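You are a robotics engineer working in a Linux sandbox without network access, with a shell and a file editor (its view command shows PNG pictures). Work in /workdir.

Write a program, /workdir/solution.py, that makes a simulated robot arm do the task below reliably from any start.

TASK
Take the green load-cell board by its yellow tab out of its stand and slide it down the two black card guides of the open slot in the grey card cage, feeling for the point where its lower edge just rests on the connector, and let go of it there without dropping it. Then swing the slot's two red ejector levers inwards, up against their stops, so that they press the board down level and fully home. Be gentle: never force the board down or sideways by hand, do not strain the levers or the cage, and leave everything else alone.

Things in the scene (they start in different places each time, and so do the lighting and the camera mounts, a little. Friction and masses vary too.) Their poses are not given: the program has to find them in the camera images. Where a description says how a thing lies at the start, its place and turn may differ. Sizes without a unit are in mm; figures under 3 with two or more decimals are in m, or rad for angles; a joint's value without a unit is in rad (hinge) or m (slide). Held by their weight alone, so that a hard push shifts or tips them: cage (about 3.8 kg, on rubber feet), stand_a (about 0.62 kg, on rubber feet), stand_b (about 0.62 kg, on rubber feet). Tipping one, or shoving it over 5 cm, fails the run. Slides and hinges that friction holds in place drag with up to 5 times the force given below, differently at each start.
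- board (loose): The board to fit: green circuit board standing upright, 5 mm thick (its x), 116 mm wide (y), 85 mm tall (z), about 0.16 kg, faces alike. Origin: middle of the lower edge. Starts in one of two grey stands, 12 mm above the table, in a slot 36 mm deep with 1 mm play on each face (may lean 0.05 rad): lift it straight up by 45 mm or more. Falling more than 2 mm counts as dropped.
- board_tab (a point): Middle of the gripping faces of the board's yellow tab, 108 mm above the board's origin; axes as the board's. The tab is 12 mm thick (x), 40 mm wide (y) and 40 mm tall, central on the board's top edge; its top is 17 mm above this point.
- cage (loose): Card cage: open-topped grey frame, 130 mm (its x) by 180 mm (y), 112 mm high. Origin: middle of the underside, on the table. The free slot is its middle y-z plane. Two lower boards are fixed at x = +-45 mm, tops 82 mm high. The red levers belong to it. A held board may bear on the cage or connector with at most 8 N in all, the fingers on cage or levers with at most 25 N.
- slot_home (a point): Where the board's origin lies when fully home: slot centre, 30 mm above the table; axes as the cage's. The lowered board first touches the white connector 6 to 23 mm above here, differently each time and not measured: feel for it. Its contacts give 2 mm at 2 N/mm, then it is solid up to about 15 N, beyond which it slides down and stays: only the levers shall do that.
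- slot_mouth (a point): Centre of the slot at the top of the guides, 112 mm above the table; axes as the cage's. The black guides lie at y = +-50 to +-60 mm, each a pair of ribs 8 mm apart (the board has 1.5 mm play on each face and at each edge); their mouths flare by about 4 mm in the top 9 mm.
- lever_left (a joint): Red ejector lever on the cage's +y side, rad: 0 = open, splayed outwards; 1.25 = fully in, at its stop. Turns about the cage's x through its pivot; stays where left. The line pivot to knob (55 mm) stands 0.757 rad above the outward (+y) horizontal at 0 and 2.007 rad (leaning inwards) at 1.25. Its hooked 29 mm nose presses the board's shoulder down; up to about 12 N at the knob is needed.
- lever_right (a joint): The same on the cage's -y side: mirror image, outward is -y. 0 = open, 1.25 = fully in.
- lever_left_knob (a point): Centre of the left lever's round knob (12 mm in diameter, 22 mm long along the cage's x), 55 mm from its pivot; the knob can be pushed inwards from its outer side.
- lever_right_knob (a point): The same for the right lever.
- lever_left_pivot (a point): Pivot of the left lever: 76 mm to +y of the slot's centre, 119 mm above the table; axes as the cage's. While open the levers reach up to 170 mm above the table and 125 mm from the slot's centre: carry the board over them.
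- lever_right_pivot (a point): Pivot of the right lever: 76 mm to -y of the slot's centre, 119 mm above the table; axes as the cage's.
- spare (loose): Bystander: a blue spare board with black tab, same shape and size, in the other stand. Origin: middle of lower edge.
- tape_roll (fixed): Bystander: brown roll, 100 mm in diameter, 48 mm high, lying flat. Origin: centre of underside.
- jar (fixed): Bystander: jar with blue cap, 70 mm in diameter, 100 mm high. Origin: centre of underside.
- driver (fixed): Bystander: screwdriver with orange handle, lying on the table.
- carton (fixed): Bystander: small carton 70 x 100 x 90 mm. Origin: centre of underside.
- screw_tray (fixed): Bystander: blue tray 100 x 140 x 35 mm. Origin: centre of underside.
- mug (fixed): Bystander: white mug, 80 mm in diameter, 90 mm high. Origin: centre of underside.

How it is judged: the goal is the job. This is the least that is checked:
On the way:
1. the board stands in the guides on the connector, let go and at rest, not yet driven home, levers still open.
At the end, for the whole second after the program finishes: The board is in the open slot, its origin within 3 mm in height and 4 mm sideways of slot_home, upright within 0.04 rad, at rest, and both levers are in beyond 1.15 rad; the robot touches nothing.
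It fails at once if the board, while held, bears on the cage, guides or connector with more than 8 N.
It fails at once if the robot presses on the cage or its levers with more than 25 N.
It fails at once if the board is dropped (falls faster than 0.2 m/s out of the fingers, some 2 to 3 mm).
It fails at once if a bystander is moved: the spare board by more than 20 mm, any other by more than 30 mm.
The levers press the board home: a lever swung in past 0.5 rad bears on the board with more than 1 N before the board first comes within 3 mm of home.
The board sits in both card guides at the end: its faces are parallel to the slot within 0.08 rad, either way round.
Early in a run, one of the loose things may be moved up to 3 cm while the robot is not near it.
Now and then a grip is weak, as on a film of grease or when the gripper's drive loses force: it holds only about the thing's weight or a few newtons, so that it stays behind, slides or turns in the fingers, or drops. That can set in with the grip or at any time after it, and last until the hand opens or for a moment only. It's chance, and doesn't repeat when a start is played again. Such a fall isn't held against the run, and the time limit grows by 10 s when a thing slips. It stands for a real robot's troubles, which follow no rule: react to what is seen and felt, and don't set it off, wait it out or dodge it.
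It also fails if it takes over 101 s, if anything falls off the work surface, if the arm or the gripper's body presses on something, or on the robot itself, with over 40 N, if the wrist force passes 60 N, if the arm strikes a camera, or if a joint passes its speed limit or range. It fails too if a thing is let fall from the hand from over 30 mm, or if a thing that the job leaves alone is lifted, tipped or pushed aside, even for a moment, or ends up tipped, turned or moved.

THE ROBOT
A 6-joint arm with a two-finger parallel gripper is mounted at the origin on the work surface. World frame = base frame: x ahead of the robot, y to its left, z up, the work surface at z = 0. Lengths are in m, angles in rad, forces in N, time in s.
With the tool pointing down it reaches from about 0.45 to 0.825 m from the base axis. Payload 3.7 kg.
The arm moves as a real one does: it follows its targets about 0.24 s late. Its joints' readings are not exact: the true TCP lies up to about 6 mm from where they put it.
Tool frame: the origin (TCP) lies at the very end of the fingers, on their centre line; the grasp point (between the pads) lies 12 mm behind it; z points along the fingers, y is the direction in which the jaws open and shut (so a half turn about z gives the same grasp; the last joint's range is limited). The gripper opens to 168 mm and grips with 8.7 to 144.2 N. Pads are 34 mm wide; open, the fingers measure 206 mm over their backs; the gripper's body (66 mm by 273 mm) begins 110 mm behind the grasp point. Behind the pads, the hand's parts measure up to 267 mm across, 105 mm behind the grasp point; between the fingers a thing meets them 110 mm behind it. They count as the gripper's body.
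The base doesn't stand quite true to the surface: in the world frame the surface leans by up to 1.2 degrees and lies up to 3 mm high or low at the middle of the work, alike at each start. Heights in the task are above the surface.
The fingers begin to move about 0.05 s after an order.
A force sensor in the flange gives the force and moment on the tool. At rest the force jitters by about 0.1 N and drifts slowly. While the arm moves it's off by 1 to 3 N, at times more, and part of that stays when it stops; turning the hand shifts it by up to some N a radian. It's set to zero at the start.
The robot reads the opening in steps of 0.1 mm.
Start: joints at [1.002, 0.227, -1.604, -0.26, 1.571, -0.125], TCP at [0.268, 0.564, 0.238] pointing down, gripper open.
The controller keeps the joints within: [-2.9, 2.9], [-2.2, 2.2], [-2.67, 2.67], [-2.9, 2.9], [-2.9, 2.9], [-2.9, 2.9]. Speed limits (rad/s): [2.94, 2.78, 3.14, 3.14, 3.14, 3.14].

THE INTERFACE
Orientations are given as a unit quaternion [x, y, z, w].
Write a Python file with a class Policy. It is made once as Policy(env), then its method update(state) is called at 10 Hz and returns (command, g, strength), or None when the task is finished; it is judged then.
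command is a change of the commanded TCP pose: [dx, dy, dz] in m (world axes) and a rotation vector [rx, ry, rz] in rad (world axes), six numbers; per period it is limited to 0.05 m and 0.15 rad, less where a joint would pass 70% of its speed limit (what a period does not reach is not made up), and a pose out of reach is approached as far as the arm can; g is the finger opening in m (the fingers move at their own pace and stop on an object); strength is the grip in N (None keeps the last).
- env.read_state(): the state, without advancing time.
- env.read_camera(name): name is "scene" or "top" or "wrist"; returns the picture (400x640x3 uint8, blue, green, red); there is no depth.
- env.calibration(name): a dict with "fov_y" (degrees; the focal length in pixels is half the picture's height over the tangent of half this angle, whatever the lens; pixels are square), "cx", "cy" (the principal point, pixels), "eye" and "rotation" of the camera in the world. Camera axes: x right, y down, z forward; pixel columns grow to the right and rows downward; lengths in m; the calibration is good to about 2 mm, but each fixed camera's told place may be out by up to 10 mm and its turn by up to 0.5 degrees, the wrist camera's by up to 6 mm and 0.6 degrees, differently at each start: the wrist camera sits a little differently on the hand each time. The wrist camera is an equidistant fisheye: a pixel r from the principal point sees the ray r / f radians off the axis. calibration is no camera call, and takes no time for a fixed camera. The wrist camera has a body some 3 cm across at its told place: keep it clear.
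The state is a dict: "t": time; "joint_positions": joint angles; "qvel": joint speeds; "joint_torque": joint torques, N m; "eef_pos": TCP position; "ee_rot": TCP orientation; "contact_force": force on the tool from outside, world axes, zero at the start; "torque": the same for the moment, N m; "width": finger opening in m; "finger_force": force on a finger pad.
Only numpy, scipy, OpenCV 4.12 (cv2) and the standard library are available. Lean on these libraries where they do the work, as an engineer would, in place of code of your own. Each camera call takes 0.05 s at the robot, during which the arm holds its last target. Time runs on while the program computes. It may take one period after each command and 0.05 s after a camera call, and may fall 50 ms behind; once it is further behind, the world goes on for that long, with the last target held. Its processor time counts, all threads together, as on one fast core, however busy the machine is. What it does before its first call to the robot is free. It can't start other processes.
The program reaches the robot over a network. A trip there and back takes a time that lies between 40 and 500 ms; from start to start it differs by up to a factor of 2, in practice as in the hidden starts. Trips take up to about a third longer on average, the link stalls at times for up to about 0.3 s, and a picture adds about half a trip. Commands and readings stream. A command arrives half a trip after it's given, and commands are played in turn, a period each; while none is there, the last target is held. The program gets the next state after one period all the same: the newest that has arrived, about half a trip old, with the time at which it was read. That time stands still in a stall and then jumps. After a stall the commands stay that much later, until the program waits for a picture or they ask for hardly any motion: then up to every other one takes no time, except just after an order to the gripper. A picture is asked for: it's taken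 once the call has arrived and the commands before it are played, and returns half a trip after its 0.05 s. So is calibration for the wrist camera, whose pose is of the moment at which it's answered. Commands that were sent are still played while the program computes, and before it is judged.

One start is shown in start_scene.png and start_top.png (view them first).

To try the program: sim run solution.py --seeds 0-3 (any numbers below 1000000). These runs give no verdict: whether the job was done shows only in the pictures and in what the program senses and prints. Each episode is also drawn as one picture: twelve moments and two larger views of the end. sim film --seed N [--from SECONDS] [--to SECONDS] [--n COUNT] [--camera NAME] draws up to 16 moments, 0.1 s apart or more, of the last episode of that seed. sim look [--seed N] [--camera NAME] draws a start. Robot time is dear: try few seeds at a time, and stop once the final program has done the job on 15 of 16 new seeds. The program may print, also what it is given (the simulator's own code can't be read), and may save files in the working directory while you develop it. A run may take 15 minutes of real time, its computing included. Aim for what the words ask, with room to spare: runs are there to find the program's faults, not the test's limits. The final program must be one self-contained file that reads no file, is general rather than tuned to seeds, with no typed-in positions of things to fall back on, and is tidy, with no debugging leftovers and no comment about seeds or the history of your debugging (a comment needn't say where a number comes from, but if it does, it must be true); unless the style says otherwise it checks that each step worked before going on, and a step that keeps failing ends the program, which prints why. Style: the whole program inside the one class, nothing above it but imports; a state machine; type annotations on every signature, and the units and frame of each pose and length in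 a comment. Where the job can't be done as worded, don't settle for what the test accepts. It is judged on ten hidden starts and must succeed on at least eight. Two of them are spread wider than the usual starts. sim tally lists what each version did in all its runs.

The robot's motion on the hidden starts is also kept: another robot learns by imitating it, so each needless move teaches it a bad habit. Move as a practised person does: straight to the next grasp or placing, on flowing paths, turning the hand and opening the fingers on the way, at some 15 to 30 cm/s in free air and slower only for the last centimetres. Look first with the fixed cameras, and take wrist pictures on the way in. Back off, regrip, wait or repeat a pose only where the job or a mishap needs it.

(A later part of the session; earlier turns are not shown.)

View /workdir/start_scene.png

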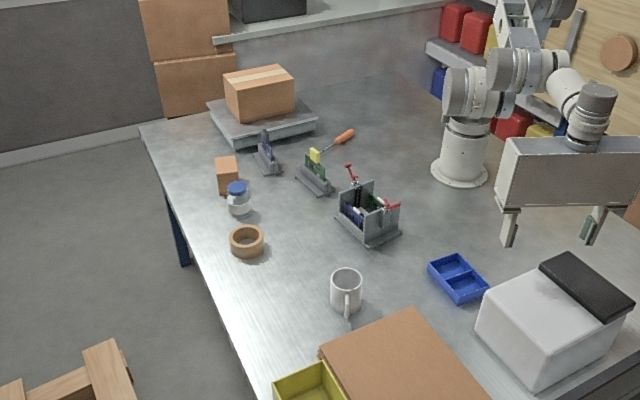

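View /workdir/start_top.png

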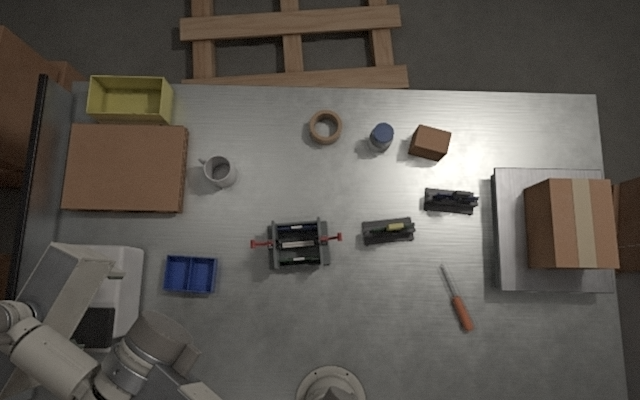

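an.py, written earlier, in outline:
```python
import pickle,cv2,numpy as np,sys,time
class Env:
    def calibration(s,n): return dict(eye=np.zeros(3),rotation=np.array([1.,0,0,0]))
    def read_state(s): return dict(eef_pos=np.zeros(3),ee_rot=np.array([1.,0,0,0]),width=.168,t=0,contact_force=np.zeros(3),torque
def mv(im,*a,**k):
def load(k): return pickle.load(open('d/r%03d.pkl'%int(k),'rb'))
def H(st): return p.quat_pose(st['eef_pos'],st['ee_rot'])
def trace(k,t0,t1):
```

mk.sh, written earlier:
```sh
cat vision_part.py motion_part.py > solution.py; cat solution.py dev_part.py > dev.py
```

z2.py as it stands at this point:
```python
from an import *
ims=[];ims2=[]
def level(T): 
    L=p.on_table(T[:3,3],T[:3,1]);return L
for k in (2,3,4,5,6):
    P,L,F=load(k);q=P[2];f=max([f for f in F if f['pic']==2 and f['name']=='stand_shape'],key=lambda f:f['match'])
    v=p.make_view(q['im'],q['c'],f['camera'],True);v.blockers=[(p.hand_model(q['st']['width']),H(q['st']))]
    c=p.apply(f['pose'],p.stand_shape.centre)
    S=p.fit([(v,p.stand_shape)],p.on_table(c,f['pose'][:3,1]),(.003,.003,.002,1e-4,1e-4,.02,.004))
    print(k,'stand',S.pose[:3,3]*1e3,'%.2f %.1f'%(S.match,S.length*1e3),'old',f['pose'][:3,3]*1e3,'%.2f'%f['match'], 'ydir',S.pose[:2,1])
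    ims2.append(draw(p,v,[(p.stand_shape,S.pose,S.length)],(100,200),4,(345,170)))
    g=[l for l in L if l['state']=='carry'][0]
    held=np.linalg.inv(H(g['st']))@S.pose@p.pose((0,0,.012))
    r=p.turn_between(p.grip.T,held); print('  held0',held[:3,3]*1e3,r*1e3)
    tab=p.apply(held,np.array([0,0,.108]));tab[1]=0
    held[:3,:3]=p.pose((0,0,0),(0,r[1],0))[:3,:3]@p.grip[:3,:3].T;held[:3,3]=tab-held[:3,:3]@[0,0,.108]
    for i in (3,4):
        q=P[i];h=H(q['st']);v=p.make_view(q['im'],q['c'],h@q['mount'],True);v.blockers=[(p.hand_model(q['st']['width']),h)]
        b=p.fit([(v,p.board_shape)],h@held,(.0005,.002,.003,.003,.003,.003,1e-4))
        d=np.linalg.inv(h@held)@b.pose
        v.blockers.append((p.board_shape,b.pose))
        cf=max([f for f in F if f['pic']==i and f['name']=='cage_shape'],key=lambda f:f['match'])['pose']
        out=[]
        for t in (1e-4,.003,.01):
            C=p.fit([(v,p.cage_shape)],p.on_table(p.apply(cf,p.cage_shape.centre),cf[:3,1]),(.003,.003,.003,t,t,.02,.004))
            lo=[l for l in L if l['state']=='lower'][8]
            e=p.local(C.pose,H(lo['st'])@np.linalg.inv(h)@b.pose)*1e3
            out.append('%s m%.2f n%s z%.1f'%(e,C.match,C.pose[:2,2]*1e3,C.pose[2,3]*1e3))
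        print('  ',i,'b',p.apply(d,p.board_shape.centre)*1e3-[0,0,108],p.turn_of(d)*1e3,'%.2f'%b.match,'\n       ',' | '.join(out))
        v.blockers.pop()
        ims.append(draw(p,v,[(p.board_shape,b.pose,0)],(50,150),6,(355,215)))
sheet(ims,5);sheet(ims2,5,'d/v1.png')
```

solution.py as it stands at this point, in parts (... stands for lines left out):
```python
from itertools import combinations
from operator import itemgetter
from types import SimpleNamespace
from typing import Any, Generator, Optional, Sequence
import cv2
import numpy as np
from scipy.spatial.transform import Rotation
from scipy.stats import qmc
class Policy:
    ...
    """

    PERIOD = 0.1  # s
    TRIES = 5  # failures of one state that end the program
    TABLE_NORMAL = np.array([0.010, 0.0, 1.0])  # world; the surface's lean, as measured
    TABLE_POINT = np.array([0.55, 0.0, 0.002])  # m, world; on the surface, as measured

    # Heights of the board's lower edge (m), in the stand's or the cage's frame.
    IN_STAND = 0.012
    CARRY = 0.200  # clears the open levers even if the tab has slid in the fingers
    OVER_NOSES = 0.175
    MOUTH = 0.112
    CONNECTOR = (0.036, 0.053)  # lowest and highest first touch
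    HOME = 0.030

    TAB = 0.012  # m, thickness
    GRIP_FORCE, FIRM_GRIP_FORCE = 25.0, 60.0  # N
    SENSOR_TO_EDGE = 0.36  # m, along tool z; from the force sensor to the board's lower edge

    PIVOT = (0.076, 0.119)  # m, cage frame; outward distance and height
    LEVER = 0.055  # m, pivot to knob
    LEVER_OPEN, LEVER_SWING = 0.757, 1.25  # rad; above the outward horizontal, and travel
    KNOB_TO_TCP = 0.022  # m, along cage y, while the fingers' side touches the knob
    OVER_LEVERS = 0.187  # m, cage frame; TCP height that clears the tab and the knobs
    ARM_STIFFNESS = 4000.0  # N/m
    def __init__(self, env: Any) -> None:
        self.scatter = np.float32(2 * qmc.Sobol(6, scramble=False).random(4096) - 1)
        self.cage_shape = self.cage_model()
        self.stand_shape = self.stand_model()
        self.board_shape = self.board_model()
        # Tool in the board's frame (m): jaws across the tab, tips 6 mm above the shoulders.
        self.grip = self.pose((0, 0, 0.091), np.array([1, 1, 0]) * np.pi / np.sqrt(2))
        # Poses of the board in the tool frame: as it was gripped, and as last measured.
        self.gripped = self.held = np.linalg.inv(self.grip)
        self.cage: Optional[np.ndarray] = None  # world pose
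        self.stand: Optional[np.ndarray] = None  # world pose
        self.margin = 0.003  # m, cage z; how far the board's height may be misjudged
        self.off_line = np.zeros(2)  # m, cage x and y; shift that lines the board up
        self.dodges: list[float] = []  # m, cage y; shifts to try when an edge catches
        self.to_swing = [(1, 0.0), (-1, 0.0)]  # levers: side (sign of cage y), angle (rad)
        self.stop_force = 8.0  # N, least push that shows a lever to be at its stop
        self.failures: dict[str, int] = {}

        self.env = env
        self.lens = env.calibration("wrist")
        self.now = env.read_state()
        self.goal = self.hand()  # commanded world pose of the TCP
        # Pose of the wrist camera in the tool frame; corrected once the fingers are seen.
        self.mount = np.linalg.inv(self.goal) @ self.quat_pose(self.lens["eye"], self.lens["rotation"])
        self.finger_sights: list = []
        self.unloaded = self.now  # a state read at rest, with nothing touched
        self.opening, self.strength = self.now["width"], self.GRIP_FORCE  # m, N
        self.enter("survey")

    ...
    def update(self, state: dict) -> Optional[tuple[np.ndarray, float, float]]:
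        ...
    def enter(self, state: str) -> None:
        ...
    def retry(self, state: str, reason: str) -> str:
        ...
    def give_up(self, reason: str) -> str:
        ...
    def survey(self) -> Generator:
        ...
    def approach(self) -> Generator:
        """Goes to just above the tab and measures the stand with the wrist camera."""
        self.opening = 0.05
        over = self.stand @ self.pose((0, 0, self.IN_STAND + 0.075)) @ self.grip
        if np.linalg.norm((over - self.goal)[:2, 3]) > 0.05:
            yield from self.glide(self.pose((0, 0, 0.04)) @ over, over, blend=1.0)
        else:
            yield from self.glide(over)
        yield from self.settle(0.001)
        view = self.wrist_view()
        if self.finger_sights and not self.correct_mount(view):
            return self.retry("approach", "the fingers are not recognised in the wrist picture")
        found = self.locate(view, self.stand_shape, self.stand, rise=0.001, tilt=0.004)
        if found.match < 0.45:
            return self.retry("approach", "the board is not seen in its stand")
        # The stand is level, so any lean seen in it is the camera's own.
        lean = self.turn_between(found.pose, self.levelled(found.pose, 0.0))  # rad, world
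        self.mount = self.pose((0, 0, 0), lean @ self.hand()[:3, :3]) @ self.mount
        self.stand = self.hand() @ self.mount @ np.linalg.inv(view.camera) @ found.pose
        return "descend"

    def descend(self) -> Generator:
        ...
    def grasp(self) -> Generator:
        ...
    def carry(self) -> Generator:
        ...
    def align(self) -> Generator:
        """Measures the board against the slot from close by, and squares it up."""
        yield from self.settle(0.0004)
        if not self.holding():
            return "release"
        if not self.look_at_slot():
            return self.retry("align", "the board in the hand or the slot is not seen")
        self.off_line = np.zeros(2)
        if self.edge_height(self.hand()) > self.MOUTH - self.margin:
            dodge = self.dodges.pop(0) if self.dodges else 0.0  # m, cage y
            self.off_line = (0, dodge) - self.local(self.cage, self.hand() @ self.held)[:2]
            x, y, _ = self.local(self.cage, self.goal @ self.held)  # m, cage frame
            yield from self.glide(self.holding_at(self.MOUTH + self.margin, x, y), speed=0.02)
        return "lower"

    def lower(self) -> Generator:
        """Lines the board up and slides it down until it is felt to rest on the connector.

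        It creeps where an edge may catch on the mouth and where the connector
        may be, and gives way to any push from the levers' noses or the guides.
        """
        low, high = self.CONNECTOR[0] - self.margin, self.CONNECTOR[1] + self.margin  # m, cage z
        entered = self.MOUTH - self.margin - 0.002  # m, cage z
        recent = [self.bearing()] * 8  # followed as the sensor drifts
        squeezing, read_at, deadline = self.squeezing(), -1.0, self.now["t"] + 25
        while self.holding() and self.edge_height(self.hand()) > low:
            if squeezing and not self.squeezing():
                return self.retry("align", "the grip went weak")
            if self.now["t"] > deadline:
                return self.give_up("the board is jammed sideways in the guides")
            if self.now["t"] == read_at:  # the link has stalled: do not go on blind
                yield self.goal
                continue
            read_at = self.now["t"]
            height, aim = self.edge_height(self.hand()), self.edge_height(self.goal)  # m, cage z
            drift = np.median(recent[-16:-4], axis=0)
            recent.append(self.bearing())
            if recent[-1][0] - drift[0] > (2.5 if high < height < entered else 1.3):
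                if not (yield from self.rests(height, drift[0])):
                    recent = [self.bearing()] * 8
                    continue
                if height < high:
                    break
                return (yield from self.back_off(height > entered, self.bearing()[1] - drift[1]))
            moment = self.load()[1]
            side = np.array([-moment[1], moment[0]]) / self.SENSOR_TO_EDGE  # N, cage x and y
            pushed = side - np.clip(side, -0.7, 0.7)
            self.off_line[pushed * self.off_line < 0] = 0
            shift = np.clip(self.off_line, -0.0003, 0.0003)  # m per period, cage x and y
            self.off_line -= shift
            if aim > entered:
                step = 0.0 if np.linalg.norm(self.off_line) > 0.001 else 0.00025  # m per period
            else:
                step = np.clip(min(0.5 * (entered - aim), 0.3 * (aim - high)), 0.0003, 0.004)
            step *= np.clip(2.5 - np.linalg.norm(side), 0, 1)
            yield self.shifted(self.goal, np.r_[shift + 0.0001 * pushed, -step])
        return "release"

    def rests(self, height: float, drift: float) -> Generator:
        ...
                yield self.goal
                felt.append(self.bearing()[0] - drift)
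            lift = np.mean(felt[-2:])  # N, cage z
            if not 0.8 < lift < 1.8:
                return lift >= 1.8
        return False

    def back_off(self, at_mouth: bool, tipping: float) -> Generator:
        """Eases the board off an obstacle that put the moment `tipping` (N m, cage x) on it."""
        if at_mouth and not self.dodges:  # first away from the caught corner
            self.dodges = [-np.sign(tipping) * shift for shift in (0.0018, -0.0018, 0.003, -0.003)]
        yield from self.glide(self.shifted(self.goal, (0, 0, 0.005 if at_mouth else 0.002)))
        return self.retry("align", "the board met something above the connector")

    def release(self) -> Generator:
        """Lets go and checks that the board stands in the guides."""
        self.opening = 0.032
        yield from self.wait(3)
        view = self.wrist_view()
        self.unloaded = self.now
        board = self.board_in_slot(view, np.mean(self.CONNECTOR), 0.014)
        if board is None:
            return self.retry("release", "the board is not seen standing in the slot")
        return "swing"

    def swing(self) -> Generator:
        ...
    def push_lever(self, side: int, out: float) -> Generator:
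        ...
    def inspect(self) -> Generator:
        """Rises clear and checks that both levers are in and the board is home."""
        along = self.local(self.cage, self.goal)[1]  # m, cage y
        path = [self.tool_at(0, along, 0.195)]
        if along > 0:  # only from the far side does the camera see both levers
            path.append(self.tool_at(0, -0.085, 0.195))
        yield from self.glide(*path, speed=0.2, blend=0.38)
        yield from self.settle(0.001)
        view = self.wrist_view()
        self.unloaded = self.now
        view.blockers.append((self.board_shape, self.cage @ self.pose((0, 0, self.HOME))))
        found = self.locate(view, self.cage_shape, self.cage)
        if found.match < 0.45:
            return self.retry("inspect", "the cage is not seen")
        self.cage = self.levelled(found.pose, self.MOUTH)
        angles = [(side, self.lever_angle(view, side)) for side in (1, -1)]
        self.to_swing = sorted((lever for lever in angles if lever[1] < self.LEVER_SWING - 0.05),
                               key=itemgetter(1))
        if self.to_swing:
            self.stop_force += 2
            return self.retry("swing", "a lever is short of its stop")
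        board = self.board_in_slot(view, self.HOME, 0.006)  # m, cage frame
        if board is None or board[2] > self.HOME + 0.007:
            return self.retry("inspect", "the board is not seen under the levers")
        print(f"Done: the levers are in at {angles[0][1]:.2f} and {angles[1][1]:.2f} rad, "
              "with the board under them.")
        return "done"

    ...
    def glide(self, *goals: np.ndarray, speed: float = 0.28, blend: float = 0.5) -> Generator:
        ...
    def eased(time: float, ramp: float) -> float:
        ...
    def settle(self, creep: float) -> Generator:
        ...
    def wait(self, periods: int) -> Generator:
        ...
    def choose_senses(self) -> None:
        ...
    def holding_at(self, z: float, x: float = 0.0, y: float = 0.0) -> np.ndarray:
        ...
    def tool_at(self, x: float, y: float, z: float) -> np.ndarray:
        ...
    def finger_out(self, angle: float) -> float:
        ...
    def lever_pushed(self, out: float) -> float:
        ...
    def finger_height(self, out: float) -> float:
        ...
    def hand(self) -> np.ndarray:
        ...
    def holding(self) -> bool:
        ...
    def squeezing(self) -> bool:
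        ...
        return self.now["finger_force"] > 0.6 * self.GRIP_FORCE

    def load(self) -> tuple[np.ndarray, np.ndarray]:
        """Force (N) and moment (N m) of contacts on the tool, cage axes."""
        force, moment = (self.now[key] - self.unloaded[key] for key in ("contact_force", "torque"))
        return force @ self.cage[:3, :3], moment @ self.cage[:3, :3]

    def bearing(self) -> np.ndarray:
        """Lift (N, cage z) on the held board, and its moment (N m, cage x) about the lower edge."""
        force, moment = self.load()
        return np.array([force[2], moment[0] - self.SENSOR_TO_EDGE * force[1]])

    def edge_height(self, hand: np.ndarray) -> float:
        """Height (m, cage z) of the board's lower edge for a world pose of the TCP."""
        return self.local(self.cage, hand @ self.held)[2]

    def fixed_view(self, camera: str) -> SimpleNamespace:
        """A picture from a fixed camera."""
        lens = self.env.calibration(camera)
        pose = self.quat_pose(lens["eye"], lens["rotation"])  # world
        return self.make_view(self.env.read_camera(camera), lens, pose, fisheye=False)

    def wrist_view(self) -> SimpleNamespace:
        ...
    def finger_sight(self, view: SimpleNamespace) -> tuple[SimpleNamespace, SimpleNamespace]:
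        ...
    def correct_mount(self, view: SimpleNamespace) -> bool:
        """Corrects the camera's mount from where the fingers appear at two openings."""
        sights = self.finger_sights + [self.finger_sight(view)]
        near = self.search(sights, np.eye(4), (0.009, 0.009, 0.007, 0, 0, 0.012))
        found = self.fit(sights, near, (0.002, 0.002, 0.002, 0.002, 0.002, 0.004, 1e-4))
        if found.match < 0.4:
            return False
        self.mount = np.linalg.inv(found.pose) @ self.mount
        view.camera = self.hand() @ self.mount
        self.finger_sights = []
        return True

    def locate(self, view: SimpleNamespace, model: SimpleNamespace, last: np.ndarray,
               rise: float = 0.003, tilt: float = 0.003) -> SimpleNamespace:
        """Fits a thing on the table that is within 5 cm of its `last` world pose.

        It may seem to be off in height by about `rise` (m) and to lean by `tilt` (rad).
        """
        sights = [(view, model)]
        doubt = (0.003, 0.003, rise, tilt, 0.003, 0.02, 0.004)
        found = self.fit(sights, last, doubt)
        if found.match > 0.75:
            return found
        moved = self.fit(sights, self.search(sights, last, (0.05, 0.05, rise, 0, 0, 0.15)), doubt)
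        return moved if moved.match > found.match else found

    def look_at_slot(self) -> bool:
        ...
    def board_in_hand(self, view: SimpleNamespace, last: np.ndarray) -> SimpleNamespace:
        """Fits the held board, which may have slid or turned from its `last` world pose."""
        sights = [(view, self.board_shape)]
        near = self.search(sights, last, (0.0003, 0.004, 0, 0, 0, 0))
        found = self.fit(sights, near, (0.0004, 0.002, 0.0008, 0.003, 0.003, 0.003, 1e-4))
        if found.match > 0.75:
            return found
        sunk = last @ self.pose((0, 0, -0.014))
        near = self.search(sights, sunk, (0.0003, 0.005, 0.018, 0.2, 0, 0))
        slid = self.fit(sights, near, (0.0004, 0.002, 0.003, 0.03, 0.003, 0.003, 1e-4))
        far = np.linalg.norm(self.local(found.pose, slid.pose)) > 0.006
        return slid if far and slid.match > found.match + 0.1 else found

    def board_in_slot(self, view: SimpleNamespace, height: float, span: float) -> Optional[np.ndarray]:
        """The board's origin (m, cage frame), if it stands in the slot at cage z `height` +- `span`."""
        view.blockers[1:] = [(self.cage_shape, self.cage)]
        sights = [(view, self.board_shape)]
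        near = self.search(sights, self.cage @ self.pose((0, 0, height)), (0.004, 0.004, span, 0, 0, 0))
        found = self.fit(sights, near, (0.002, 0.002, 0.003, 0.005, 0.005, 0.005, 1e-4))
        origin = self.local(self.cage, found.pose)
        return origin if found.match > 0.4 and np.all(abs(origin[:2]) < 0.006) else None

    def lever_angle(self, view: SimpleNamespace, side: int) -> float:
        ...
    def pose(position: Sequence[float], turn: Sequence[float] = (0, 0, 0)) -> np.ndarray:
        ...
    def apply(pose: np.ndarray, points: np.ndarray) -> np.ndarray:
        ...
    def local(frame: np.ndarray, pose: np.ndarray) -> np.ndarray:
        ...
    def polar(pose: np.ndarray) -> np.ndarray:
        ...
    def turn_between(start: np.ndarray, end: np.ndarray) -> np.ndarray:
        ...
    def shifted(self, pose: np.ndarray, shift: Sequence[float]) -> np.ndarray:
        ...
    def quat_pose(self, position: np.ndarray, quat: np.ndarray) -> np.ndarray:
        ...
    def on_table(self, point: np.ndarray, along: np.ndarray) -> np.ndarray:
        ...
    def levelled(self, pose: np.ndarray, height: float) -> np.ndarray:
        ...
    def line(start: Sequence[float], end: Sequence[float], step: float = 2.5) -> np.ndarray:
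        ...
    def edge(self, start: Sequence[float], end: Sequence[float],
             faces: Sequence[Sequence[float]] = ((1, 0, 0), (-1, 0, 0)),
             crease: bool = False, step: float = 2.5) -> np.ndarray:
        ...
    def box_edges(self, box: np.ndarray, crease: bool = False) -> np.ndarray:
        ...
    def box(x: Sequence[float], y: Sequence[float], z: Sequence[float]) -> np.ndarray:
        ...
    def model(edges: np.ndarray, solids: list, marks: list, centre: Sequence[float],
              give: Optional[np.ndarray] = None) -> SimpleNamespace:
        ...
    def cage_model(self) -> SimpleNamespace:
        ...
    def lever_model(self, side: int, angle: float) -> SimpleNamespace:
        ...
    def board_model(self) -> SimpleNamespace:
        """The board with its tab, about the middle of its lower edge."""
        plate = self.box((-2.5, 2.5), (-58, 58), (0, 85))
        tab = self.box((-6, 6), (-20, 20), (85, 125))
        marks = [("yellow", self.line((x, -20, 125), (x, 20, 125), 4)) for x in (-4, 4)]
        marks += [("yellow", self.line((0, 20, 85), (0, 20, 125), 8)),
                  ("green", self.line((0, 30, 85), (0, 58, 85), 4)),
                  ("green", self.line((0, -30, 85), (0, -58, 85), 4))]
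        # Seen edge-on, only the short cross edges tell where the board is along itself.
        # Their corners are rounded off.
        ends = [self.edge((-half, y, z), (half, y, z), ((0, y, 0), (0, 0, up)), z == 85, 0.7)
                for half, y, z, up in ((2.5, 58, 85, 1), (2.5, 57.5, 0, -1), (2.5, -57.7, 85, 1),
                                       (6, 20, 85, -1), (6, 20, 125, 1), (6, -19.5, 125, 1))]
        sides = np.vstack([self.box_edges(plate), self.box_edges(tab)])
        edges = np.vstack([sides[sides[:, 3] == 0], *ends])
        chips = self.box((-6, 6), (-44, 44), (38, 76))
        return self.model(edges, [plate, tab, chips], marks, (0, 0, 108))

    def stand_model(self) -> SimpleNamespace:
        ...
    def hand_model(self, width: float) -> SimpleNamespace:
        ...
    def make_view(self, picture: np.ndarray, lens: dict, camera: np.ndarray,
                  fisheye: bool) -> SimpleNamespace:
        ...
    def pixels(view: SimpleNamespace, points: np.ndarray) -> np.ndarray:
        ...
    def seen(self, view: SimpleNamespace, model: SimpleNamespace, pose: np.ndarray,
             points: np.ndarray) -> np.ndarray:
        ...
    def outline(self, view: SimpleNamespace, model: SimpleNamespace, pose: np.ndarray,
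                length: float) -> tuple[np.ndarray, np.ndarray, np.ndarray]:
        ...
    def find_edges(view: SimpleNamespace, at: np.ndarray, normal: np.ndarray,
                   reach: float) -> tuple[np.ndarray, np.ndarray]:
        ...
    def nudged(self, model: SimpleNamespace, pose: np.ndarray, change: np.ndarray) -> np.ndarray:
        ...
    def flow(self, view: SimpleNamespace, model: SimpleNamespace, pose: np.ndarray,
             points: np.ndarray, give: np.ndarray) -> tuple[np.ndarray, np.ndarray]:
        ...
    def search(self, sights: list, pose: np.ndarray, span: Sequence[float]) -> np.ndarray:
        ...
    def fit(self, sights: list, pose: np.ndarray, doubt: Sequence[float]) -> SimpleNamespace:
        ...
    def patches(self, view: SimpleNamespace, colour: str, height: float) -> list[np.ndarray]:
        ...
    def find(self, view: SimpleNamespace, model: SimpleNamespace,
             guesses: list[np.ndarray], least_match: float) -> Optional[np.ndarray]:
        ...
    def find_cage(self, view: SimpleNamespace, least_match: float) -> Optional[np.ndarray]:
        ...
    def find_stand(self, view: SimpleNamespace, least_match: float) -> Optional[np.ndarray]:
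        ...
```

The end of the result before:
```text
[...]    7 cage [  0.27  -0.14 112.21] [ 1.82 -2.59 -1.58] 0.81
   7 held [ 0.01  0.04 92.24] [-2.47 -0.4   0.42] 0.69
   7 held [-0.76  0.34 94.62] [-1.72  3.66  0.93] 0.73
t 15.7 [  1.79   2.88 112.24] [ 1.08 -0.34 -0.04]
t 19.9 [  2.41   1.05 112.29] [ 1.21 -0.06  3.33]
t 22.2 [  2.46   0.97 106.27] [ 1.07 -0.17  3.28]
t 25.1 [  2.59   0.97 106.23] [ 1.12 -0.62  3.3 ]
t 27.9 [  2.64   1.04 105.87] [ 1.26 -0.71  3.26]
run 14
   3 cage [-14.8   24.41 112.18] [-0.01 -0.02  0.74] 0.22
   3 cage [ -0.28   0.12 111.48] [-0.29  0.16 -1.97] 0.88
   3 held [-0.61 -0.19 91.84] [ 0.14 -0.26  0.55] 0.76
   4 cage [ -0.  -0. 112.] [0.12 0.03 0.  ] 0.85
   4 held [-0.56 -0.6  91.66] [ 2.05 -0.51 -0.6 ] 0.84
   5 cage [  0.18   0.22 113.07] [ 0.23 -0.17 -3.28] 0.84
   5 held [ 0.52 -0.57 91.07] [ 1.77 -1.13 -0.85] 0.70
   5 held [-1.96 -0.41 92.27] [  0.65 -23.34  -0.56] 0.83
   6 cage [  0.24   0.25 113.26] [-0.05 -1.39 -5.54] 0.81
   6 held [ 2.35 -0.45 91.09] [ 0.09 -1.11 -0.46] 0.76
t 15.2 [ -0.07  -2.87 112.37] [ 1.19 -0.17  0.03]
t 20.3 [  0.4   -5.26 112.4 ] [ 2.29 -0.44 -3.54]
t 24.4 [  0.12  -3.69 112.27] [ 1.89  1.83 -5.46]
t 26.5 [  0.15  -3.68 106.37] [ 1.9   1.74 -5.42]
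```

```bash
cd /workdir && export OMP_NUM_THREADS=1 OPENBLAS_NUM_THREADS=1; python3 - <<'E'
s=open('solution.py').read()
def rep(a,b,n=1):
    global s
    assert s.count(a)==n,(a,s.count(a));s=s.replace(a,b)
def between(a,b,new):
    global s
    i=s.index(a);j=s.index(b,i);s=s[:i]+new+s[j:]
rep('''    MOUTH = 0.112
''','''    MOUTH = 0.112  # where it catches if off along the slot
    THROAT = 0.105  # where it catches if off across the slot
''')
rep("self.margin = 0.003 ","self.margin = 0.0025 ")
between("        self.dodges: list","        self.to_swing =","""        self.dodge = np.zeros(2)  # m, cage x and y; aim, moved when an edge has caught
""")
between('''        if self.edge_height(self.hand()) > self.MOUTH - self.margin:''','''        return "lower"''','''        if self.edge_height(self.hand()) > self.THROAT:
            self.off_line = self.dodge - self.local(self.cage, self.hand() @ self.held)[:2]
            x, y, z = self.local(self.cage, self.goal @ self.held)  # m, cage frame
            square = self.holding_at(min(z, self.MOUTH + self.margin), x, y)
            yield from self.glide(square, speed=0.02)
''')
rep("entered = self.MOUTH - self.margin - 0.002","entered = self.THROAT - self.margin - 0.001")
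rep("return (yield from self.back_off(height > entered, self.bearing()[1] - drift[1]))","return (yield from self.back_off(height, self.bearing()[1] - drift[1]))")
between('    def back_off(','    def release(','''    def back_off(self, height: float, tipping: float) -> Generator:
        """Eases the board off what it met at `height` (m, cage z), and aims a little aside.

        `tipping` (N m, cage x) has the sign of the caught corner's y.
        """
        rise = 0.002  # m, cage z
        if height > self.THROAT - self.margin:
            axis = int(height > (self.MOUTH + self.THROAT) / 2)
            self.dodge[axis] = -1.2 * self.dodge[axis] or -np.copysign(0.0016, tipping)
            rise = 0.005
        yield from self.glide(self.shifted(self.goal, (0, 0, rise)))
        return self.retry("align", "the board met something above the connector")

''')
between('    def bearing(','    def edge_height','''    def bearing(self) -> np.ndarray:
        """Lift (N, cage z) on the held board, and the moment (N m, cage x) that tips it.

        The moment is taken 0.2 m below the board, where the lift on a caught
        corner and its push sideways add up.
        """
        force, moment = self.load()
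        return np.array([force[2], moment[0] - (self.SENSOR_TO_EDGE + 0.2) * force[1]])

''')
rep('''        far = np.linalg.norm(self.local(found.pose, slid.pose)) > 0.006
        return slid if far and slid.match''','''        return slid if slid.match''')
open('solution.py','w').write(s)
E
sh mk.sh
cat dev.py - > fp.py <<'E'

B2=Policy
class Policy(B2):
    def lower(s):
        g=super().lower()
        while s.edge_height(s.goal)>.097:
            try: yield next(g)
            except StopIteration as e: return e.value
        yield from s.wait(8)
        s.state='probe';s.unloaded=s.now;g0=s.goal;b0=s.local(s.cage,s.hand()@s.held)*1e3;out=[]
        for ax in (1,0):
            for sg in (1,-1):
                d=np.zeros(3);d[ax]=sg*.00022;T=[]
                for i in range(45):
                    m=s.load()[1];f=-sg*np.array([-m[1],m[0]])[ax]/.36;x=s.local(s.cage,s.hand()@s.held)[ax]*1e3;T.append((x,f))
                    if f>1.2 and i>2: break
                    yield s.shifted(s.goal,d)
                out.append(x);yield from s.glide(g0);yield from s.wait(4)
        print('at',b0.round(2),'y limits %.2f %.2f x limits %.2f %.2f'%tuple(out),'centre x %.2f y %.2f'%((out[2]+out[3])/2,(out[0]+out[1])/2))
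        return 'stopped'
E
python3 an.py 14 8 36 | awk '{print $NF}' | sort -n | sed -n '1p;$p'; sim run fp.py --seeds 8,11-13 | grep -v "drawn\|peaks"
```

```text
25.0
25.0
seed 8: ran (30.89 s, 0.53 s of it while the program computed)
  printed:
    at [-8.000e-02  4.000e-02  9.564e+01] y limits 1.78 -1.50 x limits 1.44 -1.70 centre x -0.13 y 0.14
    /workdir/d/r015.pkl  survey@0.1 approach@0.8 descend@5.5 grasp@6.8 carry@7.2 align@12.8 lower@14.2 stopped@29.4
seed 11: ran (34.36 s, 0.59 s of it while the program computed)
  printed:
    In 'carry': the board slipped and stayed in its stand; going on from 'approach'.
    at [-9.000e-02 -1.000e-02  9.568e+01] y limits 2.29 -0.96 x limits 1.96 -1.41 centre x 0.28 y 0.66
    /workdir/d/r016.pkl  survey@0.1 approach@0.7 descend@5.1 grasp@6.6 carry@7.0 approach@7.8 descend@9.1 grasp@10.5 carry@10.9 align@15.8 lower@17.1 stopped@32.9
seed 12: ran (30.18 s, 0.45 s of it while the program computed)
  printed:
    at [-1.100e-01 -3.000e-02  9.569e+01] y limits 0.14 -2.81 x limits 1.92 -1.29 centre x 0.32 y -1.34
    /workdir/d/r017.pkl  survey@0.1 approach@0.8 descend@5.3 grasp@6.7 carry@7.1 align@12.1 lower@13.5 stopped@28.7
seed 13: ran (29.28 s, 0.36 s of it while the program computed)
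  printed:
    at [-0.15  0.18 95.68] y limits 0.98 -2.29 x limits 1.59 -1.82 centre x -0.11 y -0.65
    /workdir/d/r018.pkl  survey@0.0 approach@0.6 descend@4.7 grasp@6.0 carry@6.4 align@10.9 lower@12.2 stopped@27.8
4 run
```

```bash
cd /workdir && export OMP_NUM_THREADS=1 OPENBLAS_NUM_THREADS=1; cat > z9.py <<'E'
import an
from an import *
GT={15:(-.13,.14),16:(.28,.66),17:(.32,-1.34),18:(-.11,-.65),3:None}
src=open('solution.py').read()
def run(subs,show=False,keys=GT):
    s=src
    for a,b in subs:
        assert a in s,a;s=s.replace(a,b)
    ns={};exec(s,ns);res=[];ims=[]
    for k in keys:
        p=ns['Policy'](Env());P,L,F=load(k);cur={}
        class E:
            def read_camera(s,n): return cur['q']['im']
            def read_state(s): return cur['q']['st']
        p.env=E();p.lens=P[2]['c'];p.mount=P[1]['mount'];p.stand=P[2]['stand'];p.state='x'
        cur['q']=P[1];p.finger_sights=[p.finger_sight(p.wrist_view())];m0=p.mount
        for q in P:
            if q['state']=='approach':
                cur['q']=q;p.now=q['st'];p.goal=p.hand()
                for g in p.approach(): pass
        g=[l for a,l in zip(L,L[1:]) if l['state']=='carry' and a['state']!='carry'][-1]
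        held=np.linalg.inv(H(g['st']))@p.stand@p.pose((0,0,.012));r=p.turn_between(p.grip.T,held)
        tab=p.apply(held,np.array([0,0,.108]));tab[1]=0
        held[:3,:3]=p.pose((0,0,0),(0,r[1]*(k==3),0))[:3,:3]@p.grip[:3,:3].T;held[:3,3]=tab-held[:3,:3]@[0,0,.108]
        p.held=p.gripped=held
        if GT[k]:
            lo=[l for l in L if l['state']=='probe'][0];b0=p.local(lo['cage'],H(lo['st'])@lo['held']);h=p.pose(lo['cage'][:3,:3]@(np.r_[GT[k],0]/1e3-b0*[1,1,0]))@H(lo['st'])
        else: lo=[l for l in L if l['state']=='lower'][8];h=p.pose(lo['cage'][:3,1]*-.0019)@H(lo['st'])
        out=[];first=True
        for q in P:
            if q['state'] in('carry','align'):
                if first: p.cage=q['cage'];first=False
                cur['q']=q;p.look_at_slot();out.append(p.local(p.cage,h@p.held)[:2]*1e3)
        res.append(np.r_[out[0][1],out[1][1],out[1][0]])
        if show:
            v=p.wrist_view();v.picture=q['im'] if 0 else cur['q']['im'];B=p.hand()@p.held;v.blockers.append((p.board_shape,B))
            i1=draw(p,v,[(p.cage_shape,p.cage,0)],(150,170),4,(345,200));v.blockers.pop()
            ims.append(i1)
            print(k,'tilt',p.turn_between(m0,p.mount)*1e3,'mount',(p.mount-m0)[:3,3]*1e3,'z',p.stand[2,3]*1e3,p.cage[2,3]*1e3,'held',p.held[:3,3]*1e3,p.turn_between(p.grip.T,p.held)*1e3)
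    res=np.array(res);print('  yA',res[:,0],'yB',res[:,1],'x',res[:,2],'rms %.2f %.2f'%tuple(np.sqrt((res[:,:2]**2).mean(0))))
    if show: sheet(ims,3)
if __name__=='__main__':
    run([],True)
    for n,s in dict(notilt=[('tilt=0.004','tilt=0.0002')],tilt8=[('tilt=0.004','tilt=0.008')],z=[('0.002, 0.0008,','0.002, 0.003,')],rot=[('0.0008, 0.003,','0.0008, 0.01,')],rot0=[('0.0008, 0.003,','0.0008, 0.0003,')],cz=[('rise: float = 0.003','rise: float = 0.0007')],ct=[('tilt: float = 0.003','tilt: float = 0.0003')]).items():
        print(n,end='');run(s)
E
python3 z9.py
```

View /workdir/d/v0.png

```text
15 tilt [ 0.7   6.71 -5.73] mount [0.45 1.5  0.34] z 2.6173677790717593 2.1127841427656993 held [ 0.04 -0.09 92.11] [-1.68 -0.28  0.41]
16 tilt [ 3.49  0.35 -0.08] mount [ 4.98 -1.3  -2.09] z 1.5817465438111091 1.2334803078862895 held [ 0.2   0.23 91.19] [-2.63 -0.75  0.51]
17 tilt [-3.91 -1.83 -3.17] mount [-0.86 -0.24  3.46] z 0.11544666810202797 2.602250382335174 held [-1.87  0.02 91.4 ] [ -2.27 -33.41   0.41]
18 tilt [ 2.13  5.38 -3.28] mount [-1.2  -3.05  1.66] z -0.5454183141314342 2.0772037262131513 held [ 0.23 -0.13 91.3 ] [-0.84  0.48  0.39]
3 tilt [-4.05  9.34  1.66] mount [ 1.74 -1.99  0.48] z 1.3096777664168808 3.0938203420740042 held [ 3.56 -0.35 89.82] [-1.3  13.26  0.7 ]
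  yA [ 0.61  1.43  0.97 -1.11 -0.45] yB [ 0.15  0.66 -1.57 -0.66 -0.45] x [-0.13  0.28  0.27 -0.1  -0.29] rms 0.98 0.84
notilt  yA [1.81 1.46 1.61 0.04 1.08] yB [-2.76  0.67  1.33 -0.12  0.55] x [-0.18  0.29  0.2  -0.07 -0.34] rms 1.35 1.42
tilt8  yA [ 0.42  1.39  1.19 -1.49 -1.06] yB [ 0.02  0.65 -1.8  -0.84 -0.81] x [-0.1   0.28  0.23 -0.08 -0.32] rms 1.17 1.00
z  yA [ 0.35  1.23  2.   -0.75 -0.51] yB [-0.45  0.21  1.41 -0.65 -0.72] x [ 0.02  0.41  0.39 -0.11 -0.22] rms 1.14 0.80
rot  yA [ 0.5   0.71  1.57 -0.68 -0.6 ] yB [-0.15  0.11  1.34 -0.34 -0.91] x [-0.15  0.28  0.25 -0.08 -0.34] rms 0.90 0.75
rot0  yA [ 0.62  1.52  0.97 -1.15 -0.43] yB [ 0.19  0.74 -1.57 -0.7  -0.39] x [-0.15  0.27  0.27 -0.1  -0.29] rms 1.02 0.86
cz  yA [ 0.58  1.4   2.34 -1.05 -0.47] yB [ 0.11  0.67 -1.47 -0.68 -0.47] x [-0.12  0.28  0.29 -0.1  -0.28] rms 1.35 0.81
ct  yA [ 0.61  1.42  1.03 -1.11 -0.46] yB [ 0.15  0.66 -1.7  -0.66 -0.45] x [-0.14  0.28  0.26 -0.1  -0.29] rms 0.99 0.89
```

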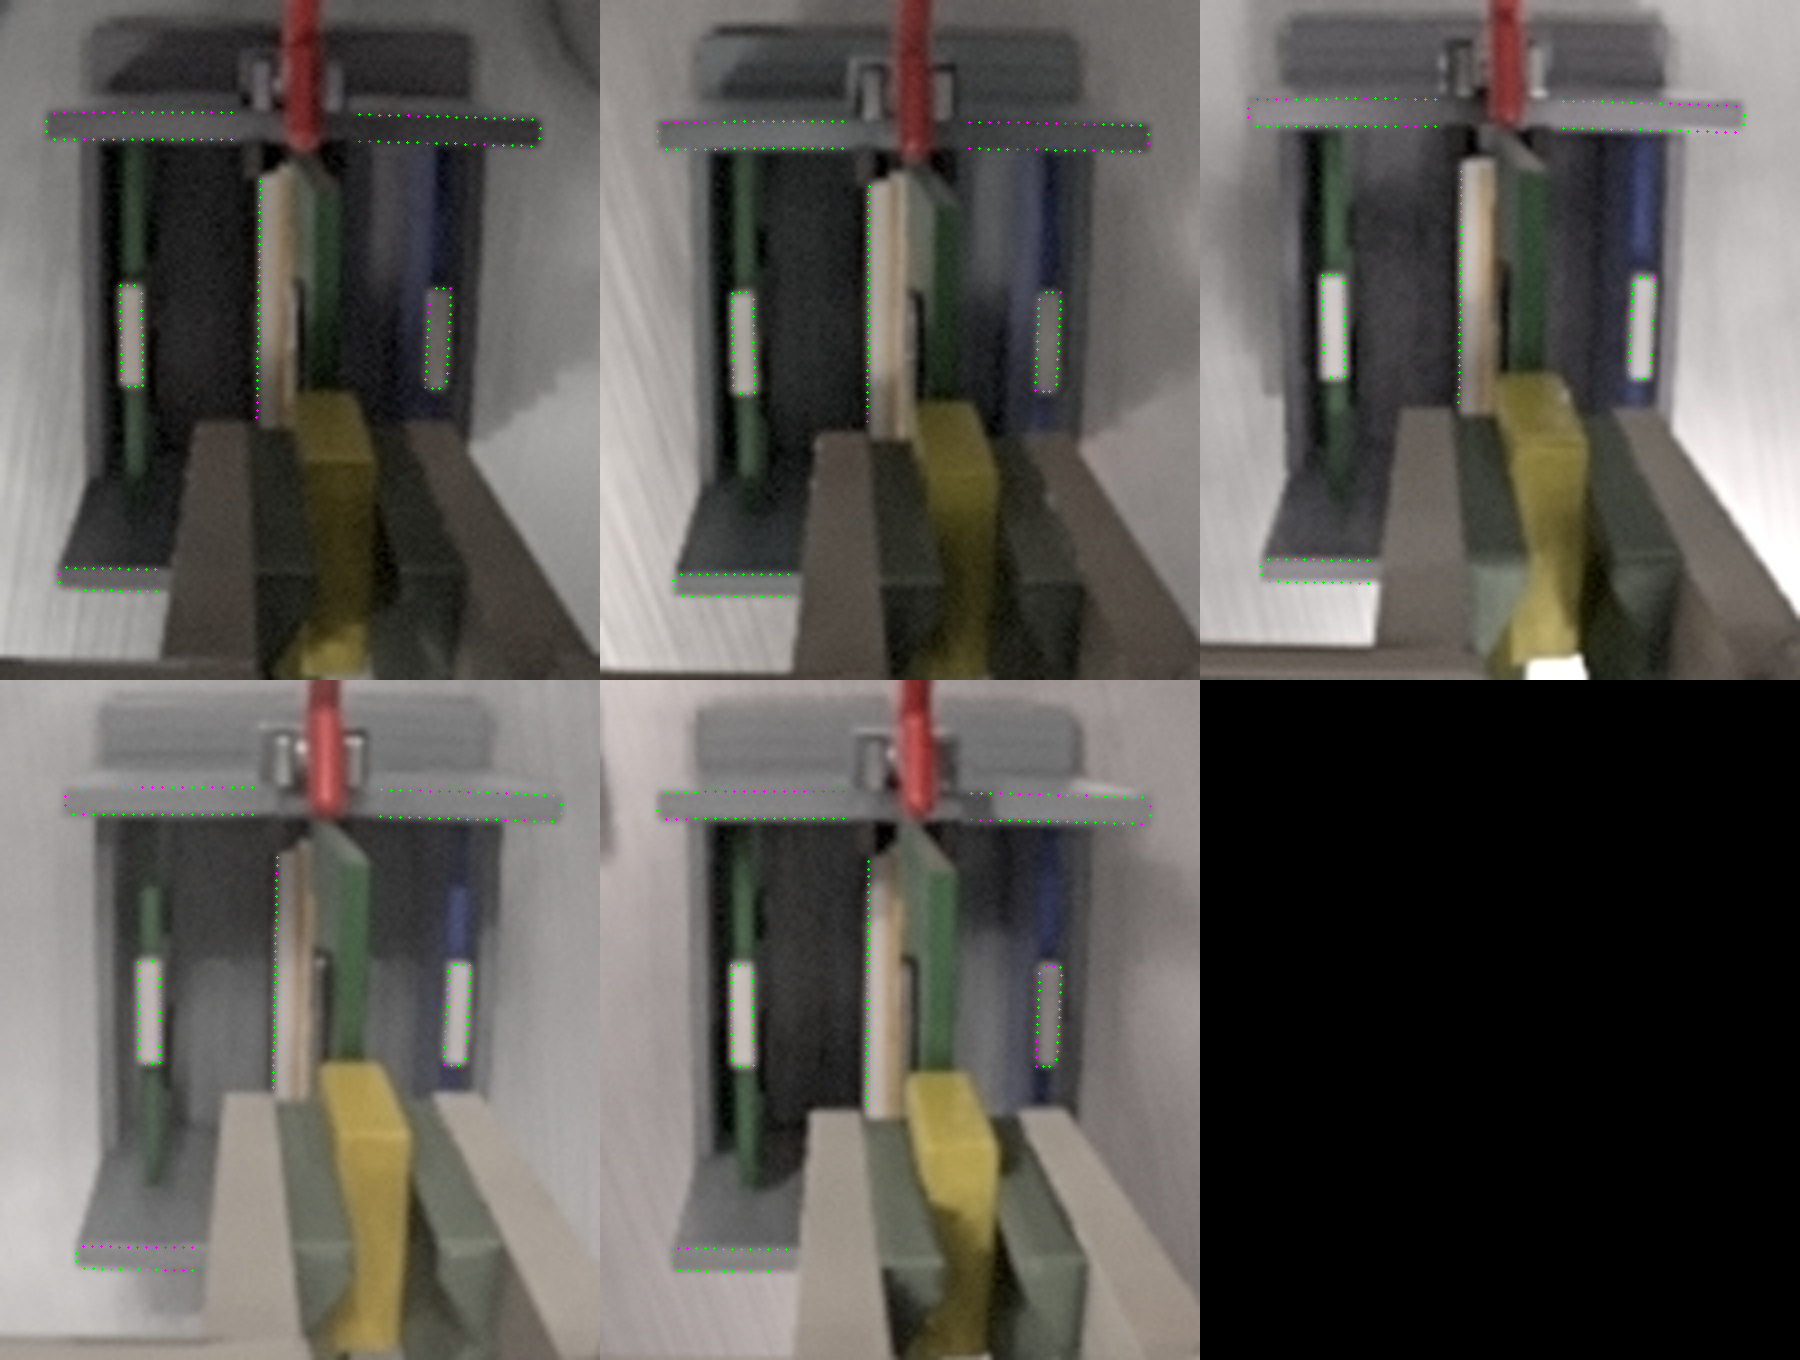

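```bash
cd /workdir && export OMP_NUM_THREADS=1 OPENBLAS_NUM_THREADS=1; python3 - <<'E'
s=open('solution.py').read()
def rep(a,b,n=1):
    global s
    assert s.count(a)==n,(a,s.count(a));s=s.replace(a,b)
def between(a,b,new):
    global s
    i=s.index(a);j=s.index(b,i);s=s[:i]+new+s[j:]
rep('''        return slid if slid.match''','''        far = np.linalg.norm(self.local(found.pose, slid.pose)) > 0.005
        return slid if far and slid.match''')
between('''        # The stand is level, so''','''        return "descend"''','''        self.stand = self.levelled(found.pose, self.IN_STAND + self.TAB_HEIGHT)
''')
rep("rise=0.001, tilt=0.004)","rise=0.001)")
rep('''    TAB = 0.012  # m, thickness
''','''    TAB = 0.012  # m, thickness
    TAB_HEIGHT = 0.108  # m, board frame
''')
between('    def locate(','        found = self.fit(sights, last','''    def locate(self, view: SimpleNamespace, model: SimpleNamespace, last: np.ndarray,
               rise: float = 0.003) -> SimpleNamespace:
        """Fits a thing on the table, within 5 cm of its `last` world pose and `rise` (m) in height."""
        sights = [(view, model)]
        doubt = (0.003, 0.003, rise, 0.003, 0.003, 0.02, 0.004)
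''')
rep("self.mount = np.linalg.inv(found.pose) @ self.mount","self.mount = self.pose((0, 0, 0), self.CAMERA_BIAS) @ np.linalg.inv(found.pose) @ self.mount")
rep('''
    # Heights of the board's lower edge''','''    CAMERA_BIAS = (0.0, 0.005, 0.0)  # rad, tool frame; the wrist camera's mean error, as measured

    # Heights of the board's lower edge''')
open('solution.py','w').write(s)
E
cat > z10.py <<'E'
exec(open('z9.py').read().split("if __name__")[0].replace("ims.append(i1)","ims.append(draw(p,v,[(p.board_shape,B,0)],(50,150),7,(355,215)))").replace("sheet(ims,3)","sheet(ims,5)"))
run([],True)
for n,s in dict(b7=[('0.0, 0.005, 0.0','0.0, 0.008, 0.0')],norot=[('(0.002, 0.002, 0.002, 0.002, 0.002, 0.004','(0.002, 0.002, 0.002, 0.0002, 0.0002, 0.004')],z=[('0.002, 0.0008,','0.002, 0.002,')],z0=[('0.002, 0.0008,','0.002, 0.0002,')],rot=[('0.0008, 0.003,','0.0008, 0.008,')],ct=[('rise, 0.003, 0.003','rise, 0.0005, 0.003')]).items():
    print(n,end='');run(s)
E
python3 z10.py
```

View /workdir/d/v0.png

```text
15 tilt [ 0.18  6.06 -5.74] mount [0.59 1.38 0.41] z 2.6938223887460904 2.14777673070927 held [ 0.07 -0.1  92.09] [-1.71 -0.28  0.39]
16 tilt [ 1.27  5.22 -0.09] mount [ 3.9  -1.79 -2.48] z 2.199452561936793 0.8442070348251027 held [ 0.07  0.36 91.4 ] [-3.66 -0.39  0.73]
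17 tilt [-4.33  7.23 -3.14] mount [-2.83 -0.33  2.7 ] z 0.0545825416660863 2.1179516954527724 held [ 1.3   0.09 92.07] [-2.62 -0.24  0.4 ]
18 tilt [-0.15  4.32 -3.29] mount [-0.97 -3.55  1.8 ] z -0.4188622373383339 2.0780878501734126 held [ 0.25 -0.15 91.3 ] [-0.89  0.56  0.51]
3 tilt [-3.94  5.98  1.65] mount [ 2.48 -1.97  0.78] z 1.312333792484214 3.273166716425935 held [ 3.66 -0.34 89.56] [-1.35 13.39  0.8 ]
  yA [ 0.75  0.45  0.64 -0.92  0.16] yB [ 0.23  0.09  0.73 -0.55 -0.04] x [-0.21  0.13  0.22 -0.43 -0.27] rms 0.64 0.42
b7  yA [ 0.1  -0.11  0.06 -1.5  -0.39] yB [-0.21 -0.18  0.33 -0.84 -0.41] x [-0.17  0.11  0.21 -0.46 -0.27] rms 0.70 0.46
norot  yA [ 1.    0.47  1.14 -1.05  0.34] yB [ 0.4   0.1   1.05 -0.61  0.05] x [-0.29 -0.01  0.72 -0.43  0.23] rms 0.87 0.57
z  yA [ 0.51  0.37  0.42 -0.71  0.07] yB [-0.25 -0.18  0.35 -0.54 -0.38] x [-0.12  0.22  0.33 -0.44 -0.17] rms 0.47 0.36
z0  yA [ 0.87  0.53  0.76 -1.03  0.27] yB [ 0.49  0.4   0.93 -0.56  0.2 ] x [-0.32 -0.01  0.11 -0.43 -0.39] rms 0.74 0.57
rot  yA [ 0.69  0.13  0.32 -0.64 -0.08] yB [ 0.04 -0.07  0.59 -0.35 -0.41] x [-0.19  0.13  0.22 -0.42 -0.29] rms 0.45 0.36
ct  yA [ 0.76  0.45  0.65 -0.91  0.16] yB [ 0.24  0.08  0.71 -0.54 -0.05] x [-0.21  0.13  0.21 -0.44 -0.26] rms 0.64 0.41
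```

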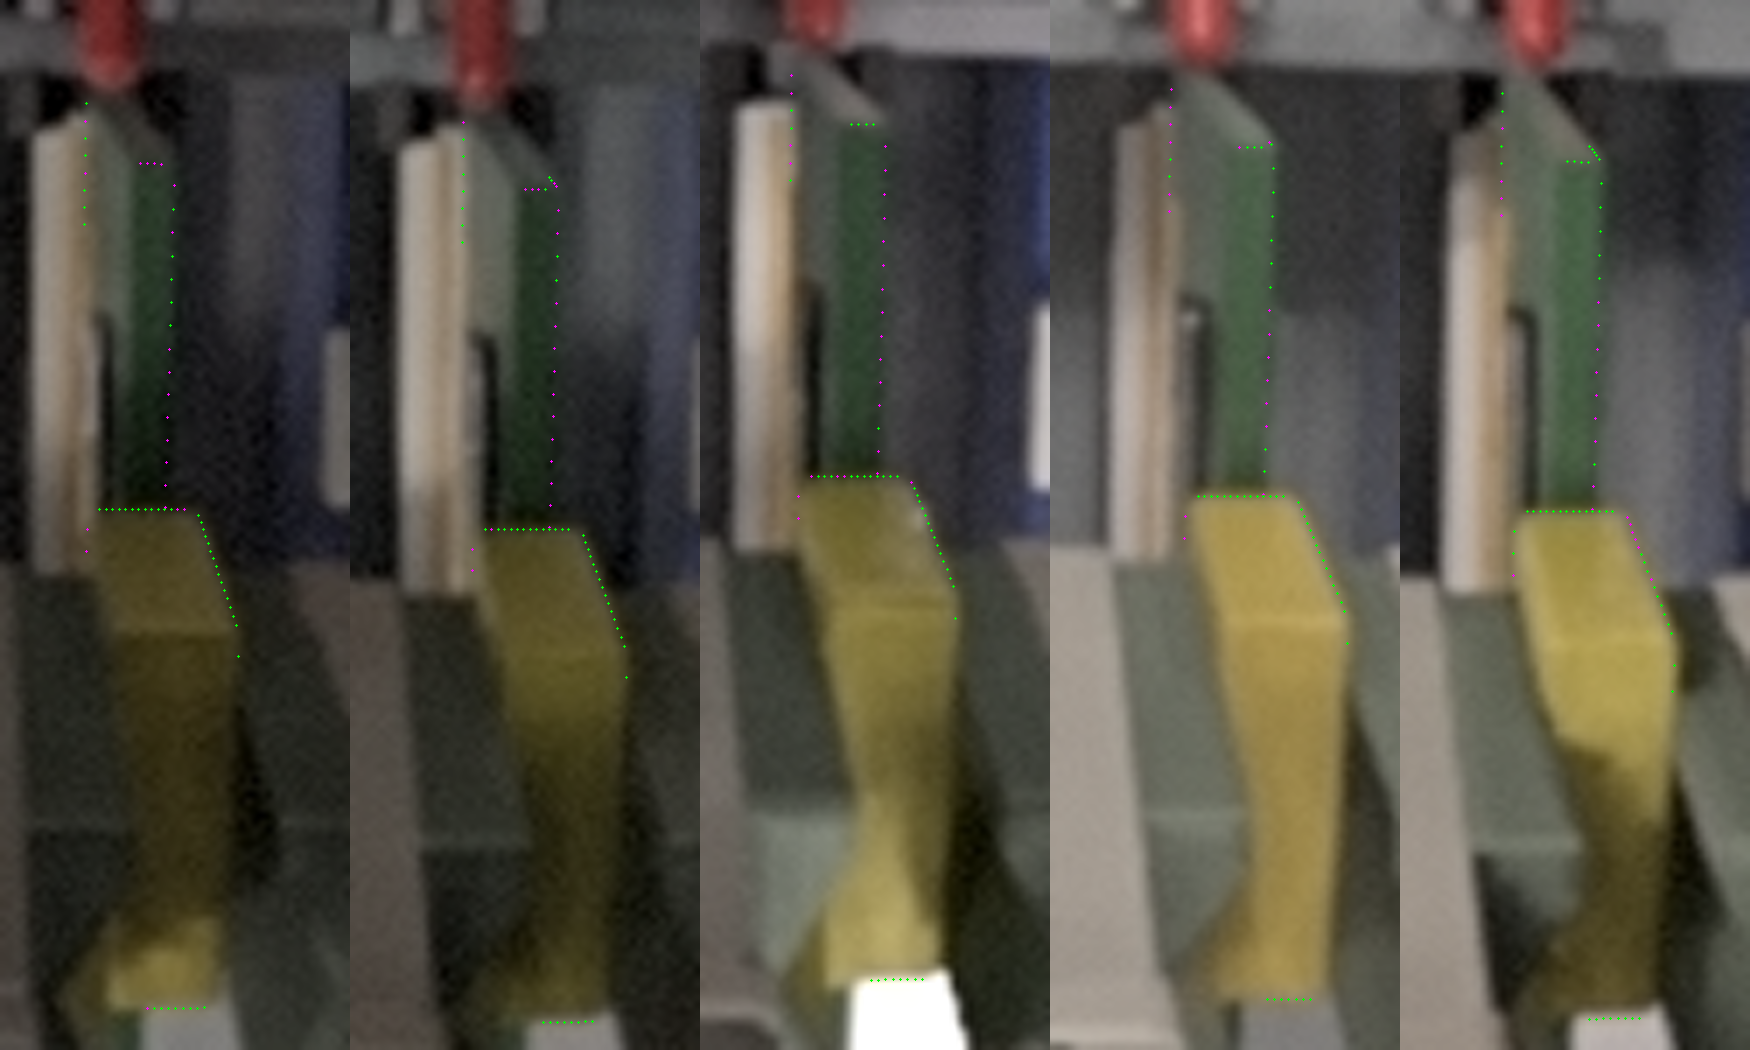

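```bash
cd /workdir && export OMP_NUM_THREADS=1 OPENBLAS_NUM_THREADS=1; sed -i 's/0.002, 0.0008, 0.003,/0.002, 0.0012, 0.005,/' solution.py; cat > z11.py <<'E'
exec(open('z9.py').read().split("if __name__")[0])
tip=('(2.5, 57.5, 0, -1)','(2.5, 58, 0, -1)')
for n,s in dict(base=[],tip=[tip],tipfree=[tip,('0.0012, 0.005,','0.0012, 0.03,')],notipfree=[('0.0012, 0.005,','0.0012, 0.03,')]).items():
    print(n,end='');run(s)
E
python3 z11.py
```

```text
base  yA [ 0.64  0.31  0.47 -0.76  0.07] yB [-0.05 -0.06  0.56 -0.48 -0.32] x [-0.13  0.18  0.27 -0.43 -0.21] rms 0.51 0.36
tip  yA [ 0.78  0.17  0.93 -0.16  0.01] yB [ 0.43 -0.19  0.54 -0.5  -0.3 ] x [-0.26  0.18  0.27 -0.43 -0.21] rms 0.55 0.41
tipfree  yA [ 1.72 -0.24  1.91  0.3  -0.42] yB [ 0.55 -0.39  0.13  0.21 -1.34] x [-0.23  0.17  0.25 -0.33 -0.36] rms 1.18 0.68
notipfree  yA [ 0.2  -0.84 -0.45  0.38 -0.61] yB [-1.02 -0.22  0.11  0.32 -1.32] x [-0.17  0.17  0.25 -0.33 -0.35] rms 0.54 0.77
```

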